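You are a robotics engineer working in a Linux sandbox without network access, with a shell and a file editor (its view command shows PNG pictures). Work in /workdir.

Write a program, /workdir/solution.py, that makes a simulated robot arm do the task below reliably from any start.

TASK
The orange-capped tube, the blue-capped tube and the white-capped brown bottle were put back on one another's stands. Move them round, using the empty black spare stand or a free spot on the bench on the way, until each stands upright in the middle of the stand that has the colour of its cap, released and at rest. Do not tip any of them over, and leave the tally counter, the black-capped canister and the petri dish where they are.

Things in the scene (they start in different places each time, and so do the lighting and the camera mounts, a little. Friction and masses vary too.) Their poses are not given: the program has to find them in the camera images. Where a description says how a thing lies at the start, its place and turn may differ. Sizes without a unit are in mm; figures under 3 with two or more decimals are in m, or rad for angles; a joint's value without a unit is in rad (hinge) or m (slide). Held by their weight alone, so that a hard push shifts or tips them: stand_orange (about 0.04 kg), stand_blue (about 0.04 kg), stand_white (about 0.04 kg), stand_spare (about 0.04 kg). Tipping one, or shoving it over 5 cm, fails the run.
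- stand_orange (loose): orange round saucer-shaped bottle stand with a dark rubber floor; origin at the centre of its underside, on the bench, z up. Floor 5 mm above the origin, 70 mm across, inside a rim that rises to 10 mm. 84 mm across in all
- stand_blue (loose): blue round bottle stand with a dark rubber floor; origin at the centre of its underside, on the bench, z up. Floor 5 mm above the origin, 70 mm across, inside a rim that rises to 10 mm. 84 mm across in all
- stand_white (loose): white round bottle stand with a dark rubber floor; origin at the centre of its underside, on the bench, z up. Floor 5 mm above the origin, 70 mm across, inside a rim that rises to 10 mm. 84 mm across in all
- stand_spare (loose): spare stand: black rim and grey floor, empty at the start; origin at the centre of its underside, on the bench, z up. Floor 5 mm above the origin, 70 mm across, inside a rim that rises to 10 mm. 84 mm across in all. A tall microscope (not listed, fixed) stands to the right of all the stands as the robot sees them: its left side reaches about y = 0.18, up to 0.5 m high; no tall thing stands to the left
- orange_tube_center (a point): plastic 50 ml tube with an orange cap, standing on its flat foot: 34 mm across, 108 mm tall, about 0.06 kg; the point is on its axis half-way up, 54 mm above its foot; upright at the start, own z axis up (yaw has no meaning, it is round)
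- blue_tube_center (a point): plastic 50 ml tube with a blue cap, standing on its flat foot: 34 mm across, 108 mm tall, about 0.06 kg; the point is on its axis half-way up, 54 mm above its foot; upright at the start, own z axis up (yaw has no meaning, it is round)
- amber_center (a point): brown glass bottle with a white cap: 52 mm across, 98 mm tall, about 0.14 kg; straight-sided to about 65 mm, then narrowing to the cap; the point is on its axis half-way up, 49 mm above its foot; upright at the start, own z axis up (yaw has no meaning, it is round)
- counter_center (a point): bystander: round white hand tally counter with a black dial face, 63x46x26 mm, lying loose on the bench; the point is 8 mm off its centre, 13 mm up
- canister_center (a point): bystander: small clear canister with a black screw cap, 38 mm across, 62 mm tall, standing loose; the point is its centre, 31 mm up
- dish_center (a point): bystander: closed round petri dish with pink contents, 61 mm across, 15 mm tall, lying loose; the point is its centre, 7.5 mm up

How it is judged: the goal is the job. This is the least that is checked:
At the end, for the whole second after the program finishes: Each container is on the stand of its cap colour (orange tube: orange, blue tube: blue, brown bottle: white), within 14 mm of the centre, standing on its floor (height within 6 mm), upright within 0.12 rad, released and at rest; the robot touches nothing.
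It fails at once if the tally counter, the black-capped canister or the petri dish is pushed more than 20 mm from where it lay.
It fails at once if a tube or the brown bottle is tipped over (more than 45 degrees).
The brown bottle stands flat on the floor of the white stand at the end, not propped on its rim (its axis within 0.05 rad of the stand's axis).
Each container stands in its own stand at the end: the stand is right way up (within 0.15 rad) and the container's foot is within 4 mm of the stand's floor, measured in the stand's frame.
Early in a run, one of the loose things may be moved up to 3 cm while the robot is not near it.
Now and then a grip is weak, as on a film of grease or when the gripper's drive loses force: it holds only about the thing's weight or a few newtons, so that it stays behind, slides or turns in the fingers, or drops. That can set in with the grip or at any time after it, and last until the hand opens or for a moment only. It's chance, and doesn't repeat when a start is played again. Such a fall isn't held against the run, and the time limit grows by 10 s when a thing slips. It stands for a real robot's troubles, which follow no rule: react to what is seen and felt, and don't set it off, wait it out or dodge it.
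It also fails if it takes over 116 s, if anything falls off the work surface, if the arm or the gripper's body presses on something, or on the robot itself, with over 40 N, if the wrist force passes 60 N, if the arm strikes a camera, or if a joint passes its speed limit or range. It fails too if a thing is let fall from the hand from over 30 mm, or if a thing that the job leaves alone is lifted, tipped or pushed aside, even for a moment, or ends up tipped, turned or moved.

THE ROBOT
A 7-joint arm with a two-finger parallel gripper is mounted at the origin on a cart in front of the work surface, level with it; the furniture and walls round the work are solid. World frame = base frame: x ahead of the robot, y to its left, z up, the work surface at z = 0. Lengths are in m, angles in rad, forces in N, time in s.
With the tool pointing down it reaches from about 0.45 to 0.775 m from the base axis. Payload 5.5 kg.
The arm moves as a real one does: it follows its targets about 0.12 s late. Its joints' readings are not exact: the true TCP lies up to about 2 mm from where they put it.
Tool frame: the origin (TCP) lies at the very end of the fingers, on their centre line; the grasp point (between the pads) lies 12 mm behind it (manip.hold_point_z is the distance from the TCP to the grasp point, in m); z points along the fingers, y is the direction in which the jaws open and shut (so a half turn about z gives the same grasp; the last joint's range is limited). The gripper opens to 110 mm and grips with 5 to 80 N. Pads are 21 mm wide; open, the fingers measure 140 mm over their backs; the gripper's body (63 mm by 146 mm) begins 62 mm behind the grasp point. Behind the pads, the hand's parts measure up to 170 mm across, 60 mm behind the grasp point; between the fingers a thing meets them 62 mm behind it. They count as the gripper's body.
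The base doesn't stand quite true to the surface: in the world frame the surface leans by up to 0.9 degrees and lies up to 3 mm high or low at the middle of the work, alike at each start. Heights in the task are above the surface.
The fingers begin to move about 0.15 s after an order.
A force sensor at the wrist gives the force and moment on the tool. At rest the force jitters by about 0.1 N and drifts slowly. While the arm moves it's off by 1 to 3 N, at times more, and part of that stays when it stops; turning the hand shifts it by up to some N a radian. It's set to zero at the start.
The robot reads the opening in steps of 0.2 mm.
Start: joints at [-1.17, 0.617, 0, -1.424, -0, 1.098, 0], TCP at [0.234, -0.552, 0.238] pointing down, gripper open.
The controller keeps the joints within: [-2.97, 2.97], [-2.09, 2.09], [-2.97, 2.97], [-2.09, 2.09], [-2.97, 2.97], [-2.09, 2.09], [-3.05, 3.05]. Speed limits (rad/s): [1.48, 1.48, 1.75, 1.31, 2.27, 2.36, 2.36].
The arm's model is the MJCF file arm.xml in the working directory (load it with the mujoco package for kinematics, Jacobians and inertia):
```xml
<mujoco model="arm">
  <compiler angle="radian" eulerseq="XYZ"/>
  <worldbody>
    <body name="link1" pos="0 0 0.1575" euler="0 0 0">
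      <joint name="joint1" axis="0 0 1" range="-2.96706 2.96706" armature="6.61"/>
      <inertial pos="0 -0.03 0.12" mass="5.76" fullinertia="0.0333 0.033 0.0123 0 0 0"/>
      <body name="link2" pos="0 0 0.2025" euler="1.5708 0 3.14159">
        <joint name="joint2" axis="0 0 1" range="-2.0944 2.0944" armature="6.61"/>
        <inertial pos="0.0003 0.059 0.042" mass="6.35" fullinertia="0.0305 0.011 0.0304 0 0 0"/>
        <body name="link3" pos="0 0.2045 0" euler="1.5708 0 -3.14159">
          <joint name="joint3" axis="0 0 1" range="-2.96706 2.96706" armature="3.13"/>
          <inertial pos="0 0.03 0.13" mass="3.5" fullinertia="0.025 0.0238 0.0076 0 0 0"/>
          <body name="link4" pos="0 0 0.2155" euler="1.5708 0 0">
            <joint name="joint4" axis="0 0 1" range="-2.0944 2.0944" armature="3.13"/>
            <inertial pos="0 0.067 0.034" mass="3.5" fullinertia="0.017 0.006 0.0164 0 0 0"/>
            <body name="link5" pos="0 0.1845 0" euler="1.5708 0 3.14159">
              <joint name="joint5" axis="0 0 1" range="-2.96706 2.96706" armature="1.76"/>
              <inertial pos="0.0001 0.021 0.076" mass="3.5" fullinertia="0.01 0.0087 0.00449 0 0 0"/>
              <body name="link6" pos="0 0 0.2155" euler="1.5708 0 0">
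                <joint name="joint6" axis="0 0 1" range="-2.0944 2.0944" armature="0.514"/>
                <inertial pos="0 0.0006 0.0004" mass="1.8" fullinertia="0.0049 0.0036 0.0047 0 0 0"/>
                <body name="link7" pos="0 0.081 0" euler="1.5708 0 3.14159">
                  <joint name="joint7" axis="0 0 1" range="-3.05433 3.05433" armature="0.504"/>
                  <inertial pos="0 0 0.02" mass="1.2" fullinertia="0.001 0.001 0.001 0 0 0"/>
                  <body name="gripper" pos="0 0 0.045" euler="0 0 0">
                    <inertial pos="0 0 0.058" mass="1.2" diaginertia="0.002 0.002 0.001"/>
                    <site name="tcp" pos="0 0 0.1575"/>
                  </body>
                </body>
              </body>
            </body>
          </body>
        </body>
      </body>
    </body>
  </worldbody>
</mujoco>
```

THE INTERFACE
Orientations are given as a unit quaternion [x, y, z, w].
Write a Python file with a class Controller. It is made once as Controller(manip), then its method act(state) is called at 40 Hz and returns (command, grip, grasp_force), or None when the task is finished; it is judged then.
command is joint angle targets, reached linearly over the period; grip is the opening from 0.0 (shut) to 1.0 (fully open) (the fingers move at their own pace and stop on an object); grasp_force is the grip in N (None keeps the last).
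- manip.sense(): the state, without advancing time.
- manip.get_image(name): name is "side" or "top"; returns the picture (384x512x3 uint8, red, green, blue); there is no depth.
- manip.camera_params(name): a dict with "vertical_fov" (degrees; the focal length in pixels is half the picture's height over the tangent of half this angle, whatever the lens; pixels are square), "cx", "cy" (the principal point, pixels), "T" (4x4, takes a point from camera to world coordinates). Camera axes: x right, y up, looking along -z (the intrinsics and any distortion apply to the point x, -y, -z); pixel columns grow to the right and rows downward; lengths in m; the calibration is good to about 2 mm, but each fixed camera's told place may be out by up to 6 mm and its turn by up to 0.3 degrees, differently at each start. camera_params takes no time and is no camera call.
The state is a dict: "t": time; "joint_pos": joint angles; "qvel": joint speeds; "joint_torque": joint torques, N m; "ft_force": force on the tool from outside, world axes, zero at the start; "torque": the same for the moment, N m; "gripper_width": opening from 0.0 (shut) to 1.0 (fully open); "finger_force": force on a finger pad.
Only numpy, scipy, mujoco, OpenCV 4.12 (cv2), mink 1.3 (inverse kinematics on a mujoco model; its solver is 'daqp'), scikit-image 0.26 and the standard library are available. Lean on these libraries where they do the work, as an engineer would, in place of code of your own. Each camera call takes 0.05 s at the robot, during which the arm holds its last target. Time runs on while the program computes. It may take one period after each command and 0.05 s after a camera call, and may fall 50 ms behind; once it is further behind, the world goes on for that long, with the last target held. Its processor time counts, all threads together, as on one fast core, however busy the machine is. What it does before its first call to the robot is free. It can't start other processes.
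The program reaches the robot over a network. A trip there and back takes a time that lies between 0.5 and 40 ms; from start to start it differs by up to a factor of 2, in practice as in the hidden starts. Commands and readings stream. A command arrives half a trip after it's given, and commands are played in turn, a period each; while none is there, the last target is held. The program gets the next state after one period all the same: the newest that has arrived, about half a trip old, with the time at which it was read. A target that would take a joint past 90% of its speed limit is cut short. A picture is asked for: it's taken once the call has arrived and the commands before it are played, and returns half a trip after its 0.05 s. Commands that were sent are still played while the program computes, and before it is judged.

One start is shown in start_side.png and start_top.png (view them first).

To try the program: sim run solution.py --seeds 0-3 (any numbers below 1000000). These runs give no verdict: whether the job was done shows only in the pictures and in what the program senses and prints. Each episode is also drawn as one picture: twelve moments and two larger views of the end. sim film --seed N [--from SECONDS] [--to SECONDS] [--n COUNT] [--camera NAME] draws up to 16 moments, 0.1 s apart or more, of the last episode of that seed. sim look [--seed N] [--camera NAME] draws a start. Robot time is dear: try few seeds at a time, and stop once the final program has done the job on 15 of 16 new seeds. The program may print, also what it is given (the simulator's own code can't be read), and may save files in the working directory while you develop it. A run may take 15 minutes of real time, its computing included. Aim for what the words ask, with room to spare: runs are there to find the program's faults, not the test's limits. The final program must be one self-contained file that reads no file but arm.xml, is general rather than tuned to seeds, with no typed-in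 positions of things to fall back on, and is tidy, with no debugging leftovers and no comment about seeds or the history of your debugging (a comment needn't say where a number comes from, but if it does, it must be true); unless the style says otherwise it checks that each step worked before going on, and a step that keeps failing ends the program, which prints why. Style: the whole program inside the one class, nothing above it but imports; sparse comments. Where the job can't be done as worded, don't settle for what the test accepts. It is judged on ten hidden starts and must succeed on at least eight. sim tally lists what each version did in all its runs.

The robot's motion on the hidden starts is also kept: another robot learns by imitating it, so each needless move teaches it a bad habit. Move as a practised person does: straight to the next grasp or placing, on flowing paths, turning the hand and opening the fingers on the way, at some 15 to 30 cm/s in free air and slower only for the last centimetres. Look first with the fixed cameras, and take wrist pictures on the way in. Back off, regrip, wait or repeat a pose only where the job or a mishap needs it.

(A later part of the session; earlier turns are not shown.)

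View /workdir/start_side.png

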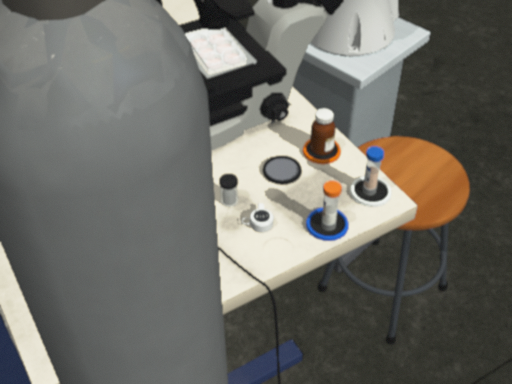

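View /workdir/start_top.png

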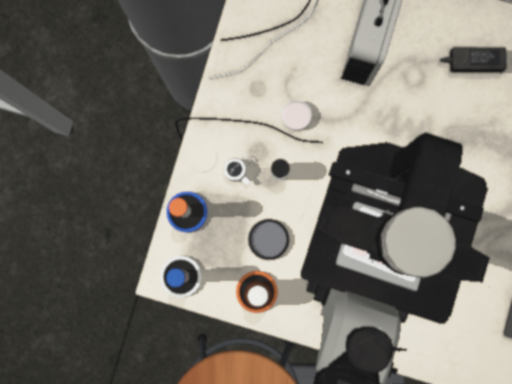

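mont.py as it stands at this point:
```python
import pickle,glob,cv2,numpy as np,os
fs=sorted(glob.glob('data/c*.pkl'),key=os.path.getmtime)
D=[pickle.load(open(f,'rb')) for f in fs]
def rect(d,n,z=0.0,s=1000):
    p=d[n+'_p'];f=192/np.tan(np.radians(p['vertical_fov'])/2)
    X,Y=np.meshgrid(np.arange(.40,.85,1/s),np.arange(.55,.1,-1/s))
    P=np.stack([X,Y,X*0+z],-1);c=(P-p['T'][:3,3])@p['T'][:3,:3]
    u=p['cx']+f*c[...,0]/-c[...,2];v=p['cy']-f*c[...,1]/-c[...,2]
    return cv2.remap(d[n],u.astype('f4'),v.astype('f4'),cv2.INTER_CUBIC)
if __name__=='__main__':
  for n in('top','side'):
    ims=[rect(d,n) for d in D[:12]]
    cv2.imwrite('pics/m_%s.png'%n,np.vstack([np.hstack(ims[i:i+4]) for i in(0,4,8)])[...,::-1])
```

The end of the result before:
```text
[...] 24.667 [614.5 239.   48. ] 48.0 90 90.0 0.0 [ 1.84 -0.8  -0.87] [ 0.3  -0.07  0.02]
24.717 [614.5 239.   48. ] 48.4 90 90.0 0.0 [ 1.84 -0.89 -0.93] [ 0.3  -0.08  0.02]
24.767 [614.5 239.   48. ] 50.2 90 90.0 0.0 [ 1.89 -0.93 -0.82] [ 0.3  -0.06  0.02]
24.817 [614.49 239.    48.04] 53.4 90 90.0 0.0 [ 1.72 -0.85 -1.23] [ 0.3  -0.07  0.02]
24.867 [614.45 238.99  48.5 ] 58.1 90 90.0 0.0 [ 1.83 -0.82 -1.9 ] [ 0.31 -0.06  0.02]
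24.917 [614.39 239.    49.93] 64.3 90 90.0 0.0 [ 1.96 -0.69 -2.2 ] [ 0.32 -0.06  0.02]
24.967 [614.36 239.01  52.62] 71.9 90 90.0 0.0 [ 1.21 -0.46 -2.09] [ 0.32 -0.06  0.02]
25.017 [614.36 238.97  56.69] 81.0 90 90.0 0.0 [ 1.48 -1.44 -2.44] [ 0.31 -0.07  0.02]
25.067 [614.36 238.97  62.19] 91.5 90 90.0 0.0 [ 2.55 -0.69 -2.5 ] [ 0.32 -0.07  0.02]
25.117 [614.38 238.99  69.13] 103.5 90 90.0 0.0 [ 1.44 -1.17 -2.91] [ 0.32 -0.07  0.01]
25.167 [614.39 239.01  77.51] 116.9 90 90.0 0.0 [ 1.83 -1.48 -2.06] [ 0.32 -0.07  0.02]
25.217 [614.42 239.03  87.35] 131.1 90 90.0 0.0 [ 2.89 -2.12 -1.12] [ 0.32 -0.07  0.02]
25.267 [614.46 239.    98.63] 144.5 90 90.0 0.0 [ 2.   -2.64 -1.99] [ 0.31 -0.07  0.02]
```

```bash
cd /workdir; cat > solution.py <<'E'
import cv2
import mink
import mujoco
import numpy as np
from scipy.spatial.transform import Rotation


class Controller:
    """Puts each container on the stand of its cap's colour.

    Things are located in a map, which is the bench as the top camera tells it.
    `self.bias` takes the map to the robot's frame; it comes from seeing a finger pad.
    """

    DT = 0.025
    STROKE = 0.110
    COLOURS = ("orange", "blue", "white")
    HEIGHT = {"orange": 0.108, "blue": 0.108, "white": 0.098, "canister": 0.062}
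    RADIUS = {"orange": 0.017, "blue": 0.017, "white": 0.026, "canister": 0.019}
    HOLD = {"orange": 0.066, "blue": 0.066, "white": 0.064}  # grasp point above the foot
    FLOOR = 0.005
    CARRY_FOOT = 0.040  # clears the rims, the counter and the dish
    OVER_FOOT = 0.135  # clears every container
    TRAVEL_Z = 0.175
    SCOPE_Y, SCOPE_TOP = 0.18, 0.50
    WRIST_ROOM = 0.12
    WRIST_LENGTH = 0.271
    ELBOW = -0.7
    GRIP, SOFT_GRIP = 20.0, 10.0
    CENTRED = 0.008
    TRIES = 4

    def __init__(self, manip):
        self.manip = manip
        self.model = mujoco.MjModel.from_xml_path("arm.xml")
        self.data = mujoco.MjData(self.model)
        self.config = mink.Configuration(self.model)
        self.reach = mink.FrameTask("tcp", "site", position_cost=1.0, orientation_cost=0.5)
        self.posture = mink.PostureTask(self.model, cost=[0, 0, 0.02, 0, 0, 0, 0])
        self.limits = [mink.ConfigurationLimit(self.model)]
        self.opening, self.force = self.STROKE, self.GRIP
        self.where, self.seen = {}, {}
        self.side_shift = np.zeros(2)
        self.bias = np.zeros(2)
        self.steps = self.job()

    def act(self, state):
        self.state = state
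        try:
            return next(self.steps, None)
        except RuntimeError as why:
            print("Stopped:", why)
            return None

    # ---- the job ----

    def job(self):
        self.config.update(self.state["joint_pos"])
        self.p, self.R = self.pose(self.state["joint_pos"])
        self.survey()
        yield from self.come_in(self.next_move()[0])
        tries = dict.fromkeys(self.COLOURS, 0)
        while True:
            move = self.next_move()
            if move is None:
                yield from self.withdraw()
                if self.next_move() is None:
                    print("Done: each container stands on its own stand.")
                    return
                continue
            name, stand = move
            tries[name] += 1
            if tries[name] > self.TRIES + 1:
                yield from self.withdraw()
                raise RuntimeError(f"the {name}-capped container keeps failing to reach its stand")
            yield from self.transfer(name, stand)

    def stand_under(self, name):
        for stand in self.COLOURS + ("spare",):
            if np.linalg.norm(self.where[name] - self.where["stand", stand]) < 0.05:
                return stand
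        return None

    def next_move(self):
        on = {name: self.stand_under(name) for name in self.COLOURS}
        astray = [n for n in self.COLOURS
                  if np.linalg.norm(self.where[n] - self.where["stand", n]) > self.CENTRED]
        if not astray:
            return None
        ready = [n for n in astray if on[n] == n or n not in on.values()]
        if ready:
            name = min(ready, key=lambda n: np.linalg.norm(self.where[n] - self.p[:2]))
            return name, name
        if getattr(self, "first", None) not in astray:
            self.first = min((n for n in astray if on[n] in self.COLOURS), key=self.parking_cost)
        return self.first, "spare"

    def parking_cost(self, name):
        start, spare = self.where[name], self.where["stand", "spare"]
        cost = np.linalg.norm(start - spare) + np.linalg.norm(spare - self.where["stand", name])
        cost += 0.2 * (self.way_round(name, start, spare) is None)
        return cost + 3 * max(0.0, self.SCOPE_Y + self.WRIST_ROOM - start[1])

    def come_in(self, name):
        """Swings over the microscope to above the first container and finds the hand there."""
        x, y = self.where[name] + self.bias
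        y = max(y, self.SCOPE_Y + self.WRIST_ROOM)
        high = self.SCOPE_TOP + 0.08
        rise = np.r_[0.8 * self.p[:2] + [0.09, 0.06], high]
        crest = [0.40, self.SCOPE_Y + 0.12, high]
        self.opening = 2 * self.RADIUS[name] + 0.036
        looked = False
        for command in self.follow([rise, crest, (x, y, 0.30), (x, y, self.TRAVEL_Z + 0.02)],
                                   self.attitude(0.0, 0.0), speed=0.30, blend=1.0):
            yield command
            if not looked and self.p[1] > 0.05:
                looked = True
                self.look(("top",))
        self.find_hand(self.look()[-1])

    def transfer(self, name, stand):
        R = self.choose_attitude(name, self.where[name], self.where["stand", stand])
        yield from self.reach_for(name, R)
        if not (yield from self.grasp(name)):
            yield from self.recover(name)
        elif not (yield from self.carry(name, stand)):
            yield from self.recover(name)
        else:
            yield from self.set_down(name, stand)

    def reach_for(self, name, R):
        def goal(z):
            return np.r_[self.where[name] + self.bias, z]

        hold = self.HOLD[name] + (self.FLOOR if self.stand_under(name) else 0.0)
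        self.opening = 2 * self.RADIUS[name] + 0.036
        path = [np.r_[self.p[:2], self.TRAVEL_Z]] if self.p[2] < self.TRAVEL_Z - 0.02 else []
        if self.state["t"] - self.seen[name] > 1.0:
            yield from self.follow(path + [goal(self.TRAVEL_Z)], R)
            self.look()
            path = []
        yield from self.follow(path + [goal(self.TRAVEL_Z - 0.02 * (not path)), goal(hold)], R)

    def grasp(self, name):
        wide = self.opening
        for _ in range(self.TRIES):
            self.opening, self.force = 0.0, self.GRIP
            yield from self.wait(0.075)
            if wide is not None and not _:
                self.look(skip=name)
            widths = []
            while len(widths) < 60 and (len(widths) < 3 or np.ptp(widths[-3:]) > 0.0003
                                        or widths[-1] > wide - 0.005):
                yield self.command()
                widths.append(self.width())
            self.held_width = widths[-1]
            if abs(self.held_width - 2 * self.RADIUS[name]) > 0.005:
                return False
            if self.state["finger_force"] > 0.5 * self.GRIP:
                return True
            print(f"The grip on the {name}-capped container is weak: taking it again.")
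            yield from self.release(wide)
        return False

    def slipping(self):
        return abs(self.width() - self.held_width) > 0.0007

    def carry(self, name, stand):
        start, goal = self.p[:2].copy(), self.where["stand", stand] + self.bias
        self.hang = self.p[2] - (self.FLOOR if self.stand_under(name) else 0.0)
        via = self.way_round(name, start - self.bias, goal - self.bias)
        z = self.hang + (self.OVER_FOOT if via is None else self.CARRY_FOOT)
        path = [start] + [v + self.bias for v in via or []] + [goal]
        path = [np.r_[xy, z] for xy in path] + [np.r_[goal, self.hang + self.FLOOR + 0.018]]
        blend = [0.012] + [1.0] * (len(path) - 3) + [0.015]
        for command in self.follow(path, speed=0.22, blend=blend, end_speed=0.06):
            yield command
            if self.slipping():
                return False
        return True

    def set_down(self, name, stand):
        self.force = self.SOFT_GRIP
        floor = self.hang + self.FLOOR
        loads = []
        while self.p[2] > floor - 0.012:
            speed = np.clip(4.0 * (self.p[2] - floor - 0.003), 0.008, 0.06)
            yield self.command(self.p - [0, 0, speed * self.DT])
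            loads.append(self.state["ft_force"][2])
            if loads[-1] - np.median(loads[-12:]) > 2.5:
                self.p = np.r_[self.p[:2], self.pose(self.state["joint_pos"])[0][2] + 0.0002]
                break
        self.where[name] = self.p[:2] - self.bias
        self.seen[name] = -np.inf
        yield from self.release(2 * self.RADIUS[name] + 0.036, skip=name)

    def release(self, opening, skip=None):
        self.opening = opening
        yield from self.wait(0.05)
        if skip:
            self.look(skip=skip)
        for _ in range(40):
            if self.width() > opening - 0.024:
                break
            yield self.command()

    def recover(self, name):
        print(f"Lost hold of the {name}-capped container.")
        here = self.pose(self.state["joint_pos"])[0]
        yield from self.follow([here])
        yield from self.wait(0.3)
        self.where[name] = self.p[:2] - self.bias
        yield from self.release(2 * self.RADIUS[name] + 0.036)
        yield from self.withdraw()

    def withdraw(self):
        top = np.r_[self.p[:2], max(self.p[2], self.TRAVEL_Z + 0.02)]
        yield from self.follow([top])
        self.look()

    # ---- clearances ----

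    def obstacles(self, name):
        return [(self.where[n], self.RADIUS[n]) for n in self.RADIUS if n != name and n in self.where]

    def way_round(self, name, start, goal):
        """Via points of a low path between the other tall things; None if there is none."""
        along = goal - start
        across = np.array([-along[1], along[0]]) / (np.linalg.norm(along) + 1e-9)
        u = np.linspace(0, 1, 25)[:, None]
        for bend in sorted(np.arange(-4, 5) * 0.01, key=abs):
            bow = np.where(abs(u - 0.5) < 0.25, 0.75 - 4 * (u - 0.5) ** 2, 1 - 2 * abs(u - 0.5))
            path = start + u * along + bow * bend / 0.75 * across
            if path[:, 1].min() < min(start[1], goal[1], self.SCOPE_Y + self.WRIST_ROOM) - 0.005:
                continue
            if all(np.linalg.norm(path - xy, axis=1).min() > r + self.RADIUS[name] + 0.028
                   for xy, r in self.obstacles(name)):
                return [start + along / 2 + bend / 0.75 * across] if bend else []
        return None

    def attitude(self, yaw, lean):
        """Tool down with the jaws along x, leant about the jaw axis so that the pads stay upright."""
        return Rotation.from_euler("ZX", [yaw, -lean]).as_matrix() @ [[0, 1, 0], [1, 0, 0], [0, 0, -1]]

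    def choose_attitude(self, name, *spots):
        """Leans the wrist away from the microscope and turns the fingers clear of neighbours."""
        y = min(spot[1] for spot in spots) + self.bias[1]
        lean = np.arcsin(np.clip((self.SCOPE_Y + self.WRIST_ROOM - y) / self.WRIST_LENGTH, 0, 0.4))
        room = y + 0.06 * np.sin(lean) - self.SCOPE_Y - 0.04

        def cost(yaw):
            back = (self.RADIUS[name] + 0.024) * np.array([np.cos(yaw), np.sin(yaw)])
            gap = min(np.linalg.norm(spot + side * back - xy) - r - 0.013
                      for spot in spots for side in (-1, 1) for xy, r in self.obstacles(name))
            return max(0.0, 0.012 - gap) + 0.002 * abs(yaw)

        yaws = [a for a in np.arange(-4, 5) * 0.2 if a == 0 or 0.085 * abs(np.sin(a)) < room]
        return self.attitude(min(yaws, key=cost), lean)

    # ---- motion ----

    def width(self):
        return self.state["gripper_width"] * self.STROKE

    def pose(self, q):
        """Grasp point and tool axes."""
        self.data.qpos[:] = q
        mujoco.mj_kinematics(self.model, self.data)
        R = self.data.site("tcp").xmat.reshape(3, 3).copy()
        return self.data.site("tcp").xpos - self.manip.hold_point_z * R[:, 2], R

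    def command(self, p=None, R=None):
        self.p = self.p if p is None else p
        self.R = self.R if R is None else R
        tcp = self.p + self.manip.hold_point_z * self.R[:, 2]
        self.reach.set_target(mink.SE3.from_rotation_and_translation(mink.SO3.from_matrix(self.R), tcp))
        # The elbow swings out to the left, away from the microscope, as the arm comes round.
        k = np.clip((np.arctan2(tcp[1], tcp[0]) + 1.1) / 1.35, 0, 1)
        self.posture.set_target(np.array([0, 0, self.ELBOW * k * k * (3 - 2 * k), 0, 0, 0, 0]))
        for _ in range(2):
            velocity = mink.solve_ik(self.config, [self.reach, self.posture], self.DT, "daqp",
                                     damping=1e-6, limits=self.limits)
            self.config.integrate_inplace(velocity, self.DT)
        return self.config.q.copy(), self.opening / self.STROKE, self.force

    def wait(self, seconds):
        for _ in range(round(seconds / self.DT)):
            yield self.command()

    def follow(self, points, R=None, speed=0.28, blend=0.04, end_speed=0.0, accel=0.7):
        """Moves the grasp point along a polyline with rounded corners, turning the hand on the way."""
        corners = np.array([self.p, *points], float)
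        u = np.linspace(0, 1, 40)[:, None]
        path = [corners[:1]]
        for a, b, c, size in zip(corners, corners[1:], corners[2:], np.broadcast_to(blend, len(points) - 1)):
            a, c = (b + (e - b) * min(0.5, size / (np.linalg.norm(e - b) + 1e-9)) for e in (a, c))
            path.append((1 - u) ** 2 * a + 2 * u * (1 - u) * b + u ** 2 * c)
        path = np.vstack(path + [corners[-1:]])
        arc = np.r_[0, np.cumsum(np.linalg.norm(np.diff(path, axis=0), axis=1))]
        s = np.linspace(0, arc[-1] + 1e-6, 240)
        path = np.column_stack([np.interp(s, arc, column) for column in path.T])
        curvature = np.linalg.norm(np.gradient(np.gradient(path, s, axis=0), s, axis=0), axis=1)
        v2 = np.minimum(speed ** 2, 1.5 * accel / (np.minimum(curvature, 300) + 1e-6))
        v2[0], v2[-1] = 0.0, end_speed ** 2
        v = np.sqrt((v2 + 2 * accel * abs(s - s[:, None])).min(axis=1))
        times = np.r_[0, np.cumsum(2 * np.diff(s) / (v[1:] + v[:-1]))]
        R0 = self.R
        turn = Rotation.from_matrix((R0 if R is None else R) @ R0.T).as_rotvec()
        ticks = int(np.ceil(max(times[-1], np.linalg.norm(turn) / 0.4) / self.DT))
        for k in np.arange(1, ticks + 1) / ticks:
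            p = np.array([np.interp(k * times[-1], times, column) for column in path.T])
            k = min(1.0, k / 0.8)
            yield self.command(p, Rotation.from_rotvec(turn * k * k * (3 - 2 * k)).as_matrix() @ R0)

    # ---- vision ----

    def view(self, camera):
        image = self.manip.get_image(camera)
        return self.digest(image, self.manip.camera_params(camera), camera, self.manip.sense())

    def digest(self, image, params, camera, state):
        """Colour and log-brightness maps that shadows change little, and a mask of the arm."""
        pixels = image[::6, ::6].reshape(-1, 3).astype(np.float32)
        brightness = pixels.sum(axis=1)
        bench = np.median(pixels[brightness > np.percentile(brightness, 90)], axis=0)
        r, g, b = (plane.astype(np.float32) / level for plane, level in zip(cv2.split(image), bench))
        hue = (r - b) / (r + b + 0.35) / 0.36
        view = {
            "orange": np.clip(hue, 0, 1.2),
            "blue": np.clip(-hue, 0, 1.2),
            "pale": cv2.log(np.minimum(np.minimum(r, g), b) + 0.1) / 0.8,
            "dark": cv2.log(np.maximum(np.maximum(r, g), b) + 0.1) / -0.8,
            "T": params["T"],
            "f": image.shape[0] / 2 / np.tan(np.radians(params["vertical_fov"]) / 2),
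            "centre": np.array([params["cx"], params["cy"]]) + (self.side_shift if camera == "side" else 0),
            "oblique": camera == "side",
            "state": state,
        }
        view["clear"] = self.arm_mask(view, image.shape[:2])
        return view

    def project(self, view, points):
        local = (points - view["T"][:3, 3]) @ view["T"][:3, :3]
        return view["centre"] + view["f"] * local[..., :2] * [1, -1] / -local[..., 2:]

    def arm_mask(self, view, shape):
        mask = np.ones(shape, np.float32)
        p, R = self.pose(view["state"]["joint_pos"])
        joints = [self.data.body(n).xpos for n in ("link2", "link4", "link6", "gripper")]
        for a, b, ra, rb in zip(joints, joints[1:], (0.09, 0.09, 0.095), (0.09, 0.095, 0.05)):
            for k in np.linspace(0, 1, 10):
                centre = a + k * (b - a)
                radius = (ra + k * (rb - ra)) * view["f"] / np.linalg.norm(centre - view["T"][:3, 3])
                cv2.circle(mask, self.project(view, centre).astype(int).tolist(), int(radius), 0, -1)
        jaw = view["state"]["gripper_width"] * self.STROKE / 2
        boxes = [((-0.036, 0.036), (-0.08, 0.08), (-0.15, -0.058))]
        boxes += [((-0.013, 0.013), (side * jaw, side * (jaw + 0.018)), (-0.06, 0.014)) for side in (-1, 1)]
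        for box in boxes:
            corners = p - np.r_[self.bias, 0] + np.array(np.meshgrid(*box)).reshape(3, -1).T @ R.T
            cv2.fillConvexPoly(mask, cv2.convexHull(self.project(view, corners).astype(np.int32)), 0)
        return mask

    def outline(self, view, thing, xy):
        """A thing's edges as (map, points on the map's high side, points on its low side)."""
        toward = view["T"][:2, 3] - xy
        angles = np.arctan2(toward[1], toward[0]) + (np.arange(24) - 5.5) * np.pi / 12
        normal = np.c_[np.cos(angles), np.sin(angles)]

        def circle(feature, radius, near_z, far_z, sign=1, count=24):
            z = np.repeat([near_z, far_z], 12)
            return feature, *(np.c_[(radius + sign * d) * normal, z][:count] for d in (-0.003, 0.003))

        if thing == ("stand", "spare"):
            return [circle("dark", 0.042, 0.001, 0.009), circle("dark", 0.035, 0.009, 0.005, -1)]
        if thing == ("stand", "white"):
            return [circle("pale", 0.035, 0.009, 0.005, -1)]
        if thing[0] == "stand":
            return [circle(thing[1], 0.042, 0.001, 0.009), circle(thing[1], 0.035, 0.009, 0.005, -1)]
        if thing == "canister":
            return [circle("dark", 0.019, 0.052, 0.061)]
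        top = self.HEIGHT[thing] + self.FLOOR
        if thing == "white":
            edges = [circle("pale", 0.0185, top - 0.013, top - 0.001)]
            if view["oblique"]:
                edges = [circle("pale", 0.0185, top - 0.013, top, count=12)]
                flank = np.repeat([[-toward[1], toward[0]], [toward[1], -toward[0]]], 6, axis=0)
                z = np.tile(np.linspace(0.052, 0.072, 6), 2)
                edges.append(("dark", *(np.c_[r * flank / np.linalg.norm(toward), z] for r in (0.023, 0.029))))
            return edges
        edges = [circle(thing, 0.017, top - 0.012, top - 0.001)]
        if view["oblique"]:
            edges.append(circle("pale", 0.0135, self.FLOOR, self.FLOOR, count=12))
        return edges

    def match(self, views, outline, spots):
        """Edge contrast of an outline at each spot, and how many cameras' worth of it is in sight."""
        middle = spots.mean(axis=0)
        contrast, sight = 0.0, 0.0
        for view in views:
            edges = outline(view, middle)
            count = sum(len(high) for _, high, _ in edges)
            for feature, high, low in edges:
                z = high[:, 2].mean()
                moved = self.project(view, np.c_[spots, np.full(len(spots), z)])
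                moved = (moved - self.project(view, np.r_[middle, z])).astype(np.float32)[:, None]
                high, low = (moved + self.project(view, e + np.r_[middle, 0]).astype(np.float32)
                             for e in (high, low))
                step = (cv2.remap(view[feature], high, None, cv2.INTER_LINEAR)
                        - cv2.remap(view[feature], low, None, cv2.INTER_LINEAR))
                clear = cv2.remap(view["clear"], high, None, cv2.INTER_NEAREST)
                contrast += (np.clip(step, -0.3, 1) * clear).sum(axis=1) / count
                sight += clear.sum(axis=1) / count
        return contrast / np.maximum(sight, 0.6), sight

    def search(self, views, outline, centre, span, allowed=None):
        for half, step in ((span, 0.003), (0.003, 0.00075)):
            grid = np.arange(-half, half + step / 2, step)
            spots = centre + np.stack(np.meshgrid(grid, grid), axis=-1).reshape(-1, 2)
            if allowed is not None:
                spots = spots[allowed(spots)]
            score, sight = self.match(views, outline, spots)
            best = score.argmax()
            centre = spots[best]
        return centre, score[best], sight[best]

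    def shape(self, thing):
        return lambda view, xy: self.outline(view, thing, xy)

    def survey(self):
        """Finds everything in the top picture and lines the side camera up with it."""
        top, side = self.view("top"), self.view("side")
        stands = [("stand", colour) for colour in self.COLOURS + ("spare",)]

        def vacant(spots):
            free = spots[:, 1] > self.SCOPE_Y - 0.03
            for xy in self.where.values():
                free &= np.linalg.norm(spots - xy, axis=1) > 0.055
            return free

        for thing in stands + ["canister"]:
            xy, score, _ = self.search([top], self.shape(thing), np.array([0.56, 0.36]), 0.22, vacant)
            if score > (0.6 if thing == "canister" else 0.35):
                self.where[thing] = xy
            elif thing != "canister":
                raise RuntimeError(f"the {thing[1]} stand is not in sight")
        for name in self.COLOURS:
            found = [self.search([top], self.shape(name), self.where[s], 0.03) for s in stands]
            self.where[name], score, _ = max(found, key=lambda f: f[1])
            if score < 0.35:
                raise RuntimeError(f"the {name}-capped container is not in sight")
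        self.seen = dict.fromkeys(self.where, self.state["t"])
        in_top = np.array([self.where[s] for s in stands])
        in_side = np.array([self.search([side], self.shape(s), self.where[s], 0.027)[0] for s in stands])
        pixels = [self.project(side, np.c_[xy, np.full(4, self.FLOOR)]) for xy in (in_side, in_top)]
        self.side_shift = np.median(pixels[0] - pixels[1], axis=0)
        self.bias = np.median(in_side - in_top, axis=0) / 2

    def look(self, cameras=("top", "side"), skip=None):
        """Updates whatever is in sight."""
        views = [self.view(camera) for camera in cameras]
        for thing, old in self.where.items():
            if thing == skip:
                continue
            xy, score, sight = self.search(views, self.shape(thing), old, 0.039)
            before, in_sight = (a[0] for a in self.match(views, self.shape(thing), old[None]))
            if np.linalg.norm(xy - old) < 0.005:
                trusted = score > 0.35
            else:
                trusted = score > 0.5 and score > 1.5 * before
            if trusted and sight > 0.45:
                self.where[thing], self.seen[thing] = xy, views[-1]["state"]["t"]
        return views

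    def find_hand(self, view):
        """Finds the black pad that faces the side camera, which ties the map to the robot."""
        p, R = self.pose(view["state"]["joint_pos"])
        away = -np.sign(R[:, 1] @ (view["T"][:3, 3] - p))
        centre = p + away * R[:, 1] * view["state"]["gripper_width"] * self.STROKE / 2
        k = np.linspace(-0.7, 0.7, 6)[:, None]
        high, low = [], []
        for out, half, along, length in ((R[:, 0], 0.0105, R[:, 2], 0.0125), (R[:, 2], 0.0125, R[:, 0], 0.0105)):
            for side in (-1, 1):
                high.append(side * (half - 0.003) * out + k * length * along)
                low.append(side * (half + 0.003) * out + k * length * along)
        edges = [("dark", np.vstack(high) + [0, 0, centre[2]], np.vstack(low) + [0, 0, centre[2]])]
        view = dict(view, clear=np.ones_like(view["clear"]))
        xy, score, _ = self.search([view], lambda *_: edges, centre[:2] - self.bias, 0.012)
        if score < 0.4:
            print("The finger pad is not in sight: going by the mean of the two cameras.")
            return
        # Along the line of sight the answer also hangs on the bench's height, so it counts for less.
        sight = view["T"][:2, 3] - p[:2]
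        sight /= np.linalg.norm(sight)
        change = centre[:2] - xy - self.bias
        self.bias = self.bias + change - 0.3 * (change @ sight) * sight
E
cat > off.py <<'E'
import pickle,glob,numpy as np,time,sys
from solution import Controller
np.set_printoptions(precision=1,suppress=True,linewidth=220)
class Man:
    hold_point_z=.0125
    def get_image(s,n):return s.d[n]
    def camera_params(s,n):return s.d[n+'_p']
    def sense(s):return s.d['st']
def report(c):
    V=[c.view('top'),c.view('side')];l=''
    for th,old in c.where.items():
        l+=(th[1][0].upper() if th[0]=='stand' else th[0])
        for v in V:
            xy,s,si=c.search([v],c.shape(th),old,.039);l+=' %.2f/%.1f/%2.0f'%(s,si,np.linalg.norm(xy-old)*1e3)
        l+=' | '
    print(l)
if __name__=='__main__':
  from mont import D
  for d in D:
    m=Man();m.d=d;c=Controller(m);c.state=d['st'];t=time.time();c.survey();t1=time.time();c.look();t2=time.time();report(c)
    print('   ',c.where.get('canister',np.zeros(2))*1e3,c.bias*1e3,'%.3f %.3f'%(t1-t,t2-t1))
  P=[pickle.load(open(f,'rb')) for f in sorted(glob.glob('data/p[0-9]*.pkl'))]
  m=Man();m.d=P[0];c=Controller(m);c.state=m.d['st'];c.survey();b=c.bias
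  for d in P[1:]:
    m.d=d;report(c);c.bias=b;c.find_hand(c.view('side'));print(d['tag'],b*1e3,c.bias*1e3)
E
OMP_NUM_THREADS=1 python off.py
```

```text
O 0.63/1.0/ 0 0.65/1.0/ 1 | B 0.73/1.0/ 1 0.57/1.0/ 1 | W 1.00/1.0/ 1 0.86/1.0/ 0 | S 0.88/1.0/ 1 0.77/1.0/ 3 | o 0.79/1.0/ 1 0.62/1.0/ 3 | b 0.93/1.0/ 1 0.63/1.0/ 1 | w 1.00/1.0/ 3 0.76/1.0/ 2 | 
    [0. 0.] [-2.6  1.9] 0.152 0.028
O 0.60/1.0/ 0 0.55/1.0/ 1 | B 0.73/1.0/ 1 0.59/1.0/ 0 | W 1.00/1.0/ 1 0.82/1.0/ 2 | S 0.82/1.0/ 1 0.83/1.0/ 1 | c 0.89/1.0/ 1 0.86/1.0/ 1 | o 0.83/1.0/ 1 0.44/1.0/11 | b 0.90/1.0/ 0 0.65/1.0/ 1 | w 1.00/1.0/ 3 0.64/1.0/ 3 | 
    [674.5 234.5] [ 1.3 -4.1] 0.151 0.032
O 0.66/1.0/ 1 0.62/1.0/ 2 | B 0.66/1.0/ 1 0.54/1.0/ 1 | W 1.00/1.0/ 0 0.86/1.0/ 0 | S 0.83/1.0/ 1 0.68/1.0/ 4 | c 0.81/1.0/ 1 0.69/1.0/ 3 | o 0.87/1.0/ 1 0.43/1.0/ 2 | b 0.91/1.0/ 1 0.78/1.0/ 0 | w 0.98/1.0/ 2 0.75/1.0/ 1 | 
    [517.  347.8] [4.1 3. ] 0.140 0.028
O 0.67/1.0/ 1 0.64/1.0/ 2 | B 0.65/1.0/ 1 0.66/1.0/ 0 | W 1.00/1.0/ 0 0.89/1.0/ 1 | S 0.71/1.0/ 1 0.71/1.0/ 1 | c 0.91/1.0/ 1 0.88/1.0/ 1 | o 0.86/1.0/ 1 0.43/1.0/ 1 | b 0.92/1.0/ 1 0.66/1.0/ 0 | w 1.00/1.0/ 2 0.70/1.0/ 0 | 
    [647.5 235.3] [0.  2.6] 0.155 0.028
O 0.57/1.0/ 1 0.62/1.0/ 1 | B 0.67/1.0/ 0 0.60/1.0/ 0 | W 1.00/1.0/ 1 0.90/1.0/ 0 | S 0.80/1.0/ 1 0.71/1.0/ 2 | c 0.95/1.0/ 0 0.76/1.0/ 1 | o 0.79/1.0/ 0 0.34/1.0/ 0 | b 0.90/1.0/ 0 0.48/1.0/ 4 | w 0.97/1.0/ 1 0.75/1.0/ 1 | 
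    [675.3 284. ] [ 0.4 -0.8] 0.146 0.029
O 0.56/1.0/ 0 0.54/1.0/ 1 | B 0.67/1.0/ 0 0.56/1.0/ 0 | W 1.00/1.0/ 0 0.84/1.0/ 0 | S 0.82/1.0/ 0 0.60/1.0/ 2 | o 0.81/1.0/ 0 0.51/1.0/ 2 | b 0.94/1.0/ 1 0.47/1.0/ 3 | w 1.00/1.0/ 2 0.50/1.0/ 2 | 
    [0. 0.] [ 3.4 -2.1] 0.143 0.028
O 0.59/1.0/ 0 0.64/1.0/ 0 | B 0.63/1.0/ 1 0.66/1.0/ 2 | W 0.91/1.0/ 0 0.88/1.0/ 1 | S 0.74/1.0/ 1 0.72/1.0/ 2 | c 0.74/1.0/ 2 0.87/1.0/ 1 | o 0.68/1.0/ 1 0.67/1.0/ 1 | b 0.83/1.0/ 0 0.67/1.0/ 2 | w 0.95/1.0/ 2 0.89/1.0/ 3 | 
    [649.  178.3] [1.7 4.9] 0.144 0.029
O 0.60/1.0/ 1 0.58/1.0/ 1 | B 0.74/1.0/ 1 0.58/1.0/ 1 | W 1.00/1.0/ 1 0.74/1.0/ 1 | S 0.81/1.0/ 0 0.65/1.0/ 1 | c 0.93/1.0/ 0 0.86/1.0/ 1 | o 0.74/1.0/ 1 0.40/1.0/ 1 | b 0.91/1.0/ 1 0.41/1.0/ 1 | w 1.00/1.0/ 3 0.58/1.0/ 0 | 
    [666.3 203.8] [-0.9  0.4] 0.154 0.028
O 0.55/1.0/ 0 0.57/1.0/ 0 | B 0.67/1.0/ 1 0.48/1.0/ 0 | W 1.00/1.0/ 1 0.82/1.0/ 1 | S 0.82/1.0/ 1 0.42/1.0/ 3 | c 0.96/1.0/ 0 0.70/1.0/ 0 | o 0.71/1.0/ 1 0.45/1.0/ 1 | b 0.93/1.0/ 1 0.38/1.0/ 2 | w 1.00/1.0/ 3 0.53/1.0/ 2 | 
    [631.8 214.3] [-2.4 -3.4] 0.171 0.030
O 0.58/1.0/ 1 0.42/1.0/ 1 | B 0.67/1.0/ 0 0.46/1.0/ 1 | W 1.00/1.0/ 1 0.81/1.0/ 1 | S 0.87/1.0/ 1 0.62/1.0/ 3 | c 0.90/1.0/ 1 0.72/1.0/ 2 | o 0.75/1.0/ 1 0.44/1.0/ 0 | b 0.93/1.0/ 1 0.42/1.0/ 2 | w 1.00/1.0/ 2 0.53/1.0/ 3 | 
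    [637.  246.5] [-0.6  1.1] 0.158 0.029
O 0.58/1.0/ 0 0.47/1.0/ 0 | B 0.66/1.0/ 0 0.55/1.0/ 0 | W 0.90/1.0/ 0 0.54/1.0/ 1 | S 0.62/1.0/ 1 0.62/1.0/ 2 | c 0.73/1.0/ 1 0.66/1.0/ 1 | o 0.73/1.0/ 1 0.51/1.0/ 3 | b 0.78/1.0/ 0 0.43/1.0/ 3 | w 1.00/1.0/ 1 0.46/1.0/ 1 | 
    [649.  209.8] [-0.6  1.9] 0.161 0.030
O 0.65/1.0/ 1 0.66/1.0/ 0 | B 0.76/1.0/ 0 0.51/1.0/ 1 | W 1.00/1.0/ 1 0.70/1.0/ 2 | S 0.79/1.0/ 1 0.59/1.0/ 2 | c 0.89/1.0/ 0 0.68/1.0/ 2 | o 0.82/1.0/ 1 0.79/1.0/ 1 | b 0.86/1.0/ 0 0.54/1.0/ 1 | w 1.00/1.0/ 2 0.82/1.0/ 1 | 
    [608.5 213.5] [ 7.3 -1.3] 0.154 0.029
O 0.65/1.0/ 1 0.64/1.0/ 2 | B 0.70/1.0/ 0 0.61/1.0/ 0 | W 0.97/1.0/ 0 0.61/1.0/ 1 | S 0.72/1.0/ 1 0.66/1.0/ 3 | c 0.75/1.0/ 0 0.85/1.0/ 1 | o 0.80/1.0/ 0 0.46/1.0/ 2 | b 0.80/1.0/ 1 0.54/1.0/ 3 | w 0.99/1.0/ 1 0.77/1.0/ 1 | 
    [619.8 240.5] [-6.4 -2.8] 0.139 0.030
O 0.60/1.0/ 1 0.49/1.0/ 2 | B 0.71/1.0/ 1 0.65/1.0/ 1 | W 1.00/1.0/ 0 0.87/1.0/ 0 | S 0.79/1.0/ 1 0.56/1.0/ 4 | c 0.96/1.0/ 0 0.83/1.0/ 3 | o 0.79/1.0/ 1 0.63/1.0/ 1 | b 0.93/1.0/ 1 0.62/1.0/ 2 | w 0.95/1.0/ 1 0.72/1.0/ 1 | 
    [541.8 212.8] [-0.9 -3. ] 0.144 0.029
O 0.62/1.0/ 1 0.57/1.0/ 2 | B 0.72/1.0/ 0 0.58/1.0/ 1 | W 1.00/1.0/ 0 0.83/1.0/ 1 | S 0.72/1.0/ 1 0.78/1.0/ 1 | c 0.89/1.0/ 1 0.78/1.0/ 1 | o 0.83/1.0/ 1 0.50/1.0/ 1 | b 0.89/1.0/ 1 0.67/1.0/ 2 | w 1.00/1.0/ 3 0.73/1.0/ 1 | 
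    [626.5 201.5] [ 4.7 -4.5] 0.146 0.028
O 0.38/0.4/ 2 0.65/1.0/ 0 | B 0.00/0.0/59 0.58/1.0/ 2 | W 0.00/0.0/59 0.84/1.0/ 1 | S 0.25/0.4/50 0.77/1.0/ 4 | o 0.00/0.0/59 0.60/0.8/ 5 | b 0.00/0.0/59 0.58/1.0/ 3 | w 0.64/0.4/ 1 0.78/1.0/ 5 | 
z0.2 [-2.6  1.9] [-2.1 -1.4]
O 0.44/0.5/ 2 0.66/0.9/ 1 | B 0.00/0.0/59 0.68/0.8/ 2 | W 0.00/0.0/59 0.84/1.0/ 1 | S 0.24/0.4/49 0.77/1.0/ 4 | o 0.00/0.0/59 0.32/0.3/ 9 | b 0.00/0.0/59 0.53/1.0/ 3 | w 0.85/0.6/ 1 0.76/0.8/ 4 | 
z0.135 [-2.6  1.9] [-2.2 -0.7]
O 0.47/0.5/ 2 0.79/0.6/ 2 | B 0.00/0.1/53 0.64/0.4/ 4 | W 0.00/0.0/59 0.82/0.9/ 1 | S 0.24/0.4/49 0.77/1.0/ 4 | o 0.00/0.0/59 0.18/0.2/11 | b 0.00/0.0/59 0.60/0.6/ 1 | w 0.92/0.6/ 1 0.45/0.4/ 6 | 
pre [-2.6  1.9] [-2. -2.]
O 0.46/0.5/ 2 0.64/1.0/ 0 | B 0.00/0.0/59 0.73/0.6/ 4 | W 0.00/0.0/59 0.83/1.0/ 1 | S 0.24/0.4/49 0.76/1.0/ 4 | o 0.00/0.0/59 0.34/0.3/11 | b 0.00/0.0/59 0.46/0.5/20 | w 0.89/0.6/ 1 0.47/0.4/ 6 | 
blue0.085 [-2.6  1.9] [-0.7 -2.2]
O 0.49/0.5/ 1 0.78/0.6/ 2 | B 0.00/0.1/58 0.54/0.3/ 4 | W 0.00/0.0/59 0.82/0.8/ 1 | S 0.24/0.4/50 0.77/1.0/ 4 | o 0.00/0.0/59 0.17/0.8/48 | b 0.00/0.0/59 0.31/0.3/10 | w 0.86/0.7/ 0 0.56/0.5/ 4 | 
pre [-2.6  1.9] [-1.8 -2.7]
O 0.47/0.5/ 2 0.77/0.7/ 1 | B 0.00/0.0/59 0.69/0.5/ 4 | W 0.00/0.0/59 0.83/1.0/ 1 | S 0.24/0.4/49 0.77/1.0/ 4 | o 0.00/0.0/59 0.25/0.3/ 5 | b 0.00/0.0/59 0.31/0.3/20 | w 0.91/0.6/ 1 0.51/0.5/ 5 | 
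blue0.065 [-2.6  1.9] [-1.8 -2.7]
O 0.00/0.2/42 0.65/1.0/ 0 | B 0.00/0.0/59 0.59/1.0/ 1 | W 0.00/0.0/59 0.86/1.0/ 1 | S 0.68/0.5/ 0 0.77/1.0/ 4 | o 0.00/0.0/59 0.66/1.0/ 4 | b 0.00/0.0/59 0.65/1.0/ 3 | w 0.04/0.2/55 0.66/1.0/ 4 | 
w [-2.6  1.9] [-3.  -2.9]
O 0.00/0.3/53 0.78/0.7/ 1 | B 0.00/0.0/59 0.57/1.0/ 2 | W 0.00/0.0/53 0.86/1.0/ 1 | S 0.66/0.5/ 1 0.77/1.0/ 4 | o 0.00/0.0/59 0.58/1.0/ 4 | b 0.00/0.0/59 0.65/1.0/ 2 | w 0.03/0.1/38 0.29/0.2/13 | 
pre [-2.6  1.9] [-3.  -2.9]
O 0.00/0.3/44 0.64/0.9/ 2 | B 0.00/0.0/59 0.58/1.0/ 2 | W 0.00/0.0/49 0.86/1.0/ 1 | S 0.68/0.5/ 0 0.77/1.0/ 4 | o 0.00/0.0/59 0.61/1.0/ 5 | b 0.00/0.0/59 0.65/1.0/ 2 | w 0.03/0.1/48 0.64/1.0/58 | 
white0.05 [-2.6  1.9] [-3.7 -2.8]
O 0.00/0.0/59 0.63/1.0/ 2 | B 0.00/0.0/59 0.57/1.0/ 2 | W 0.00/0.0/59 0.86/1.0/ 1 | S 0.68/0.5/ 0 0.77/1.0/ 4 | o 0.00/0.0/59 0.65/1.0/ 4 | b 0.00/0.0/59 0.65/1.0/ 2 | w 0.00/0.0/59 0.69/1.0/ 6 | 
end [-2.6  1.9] [-2.6 -1.8]
```

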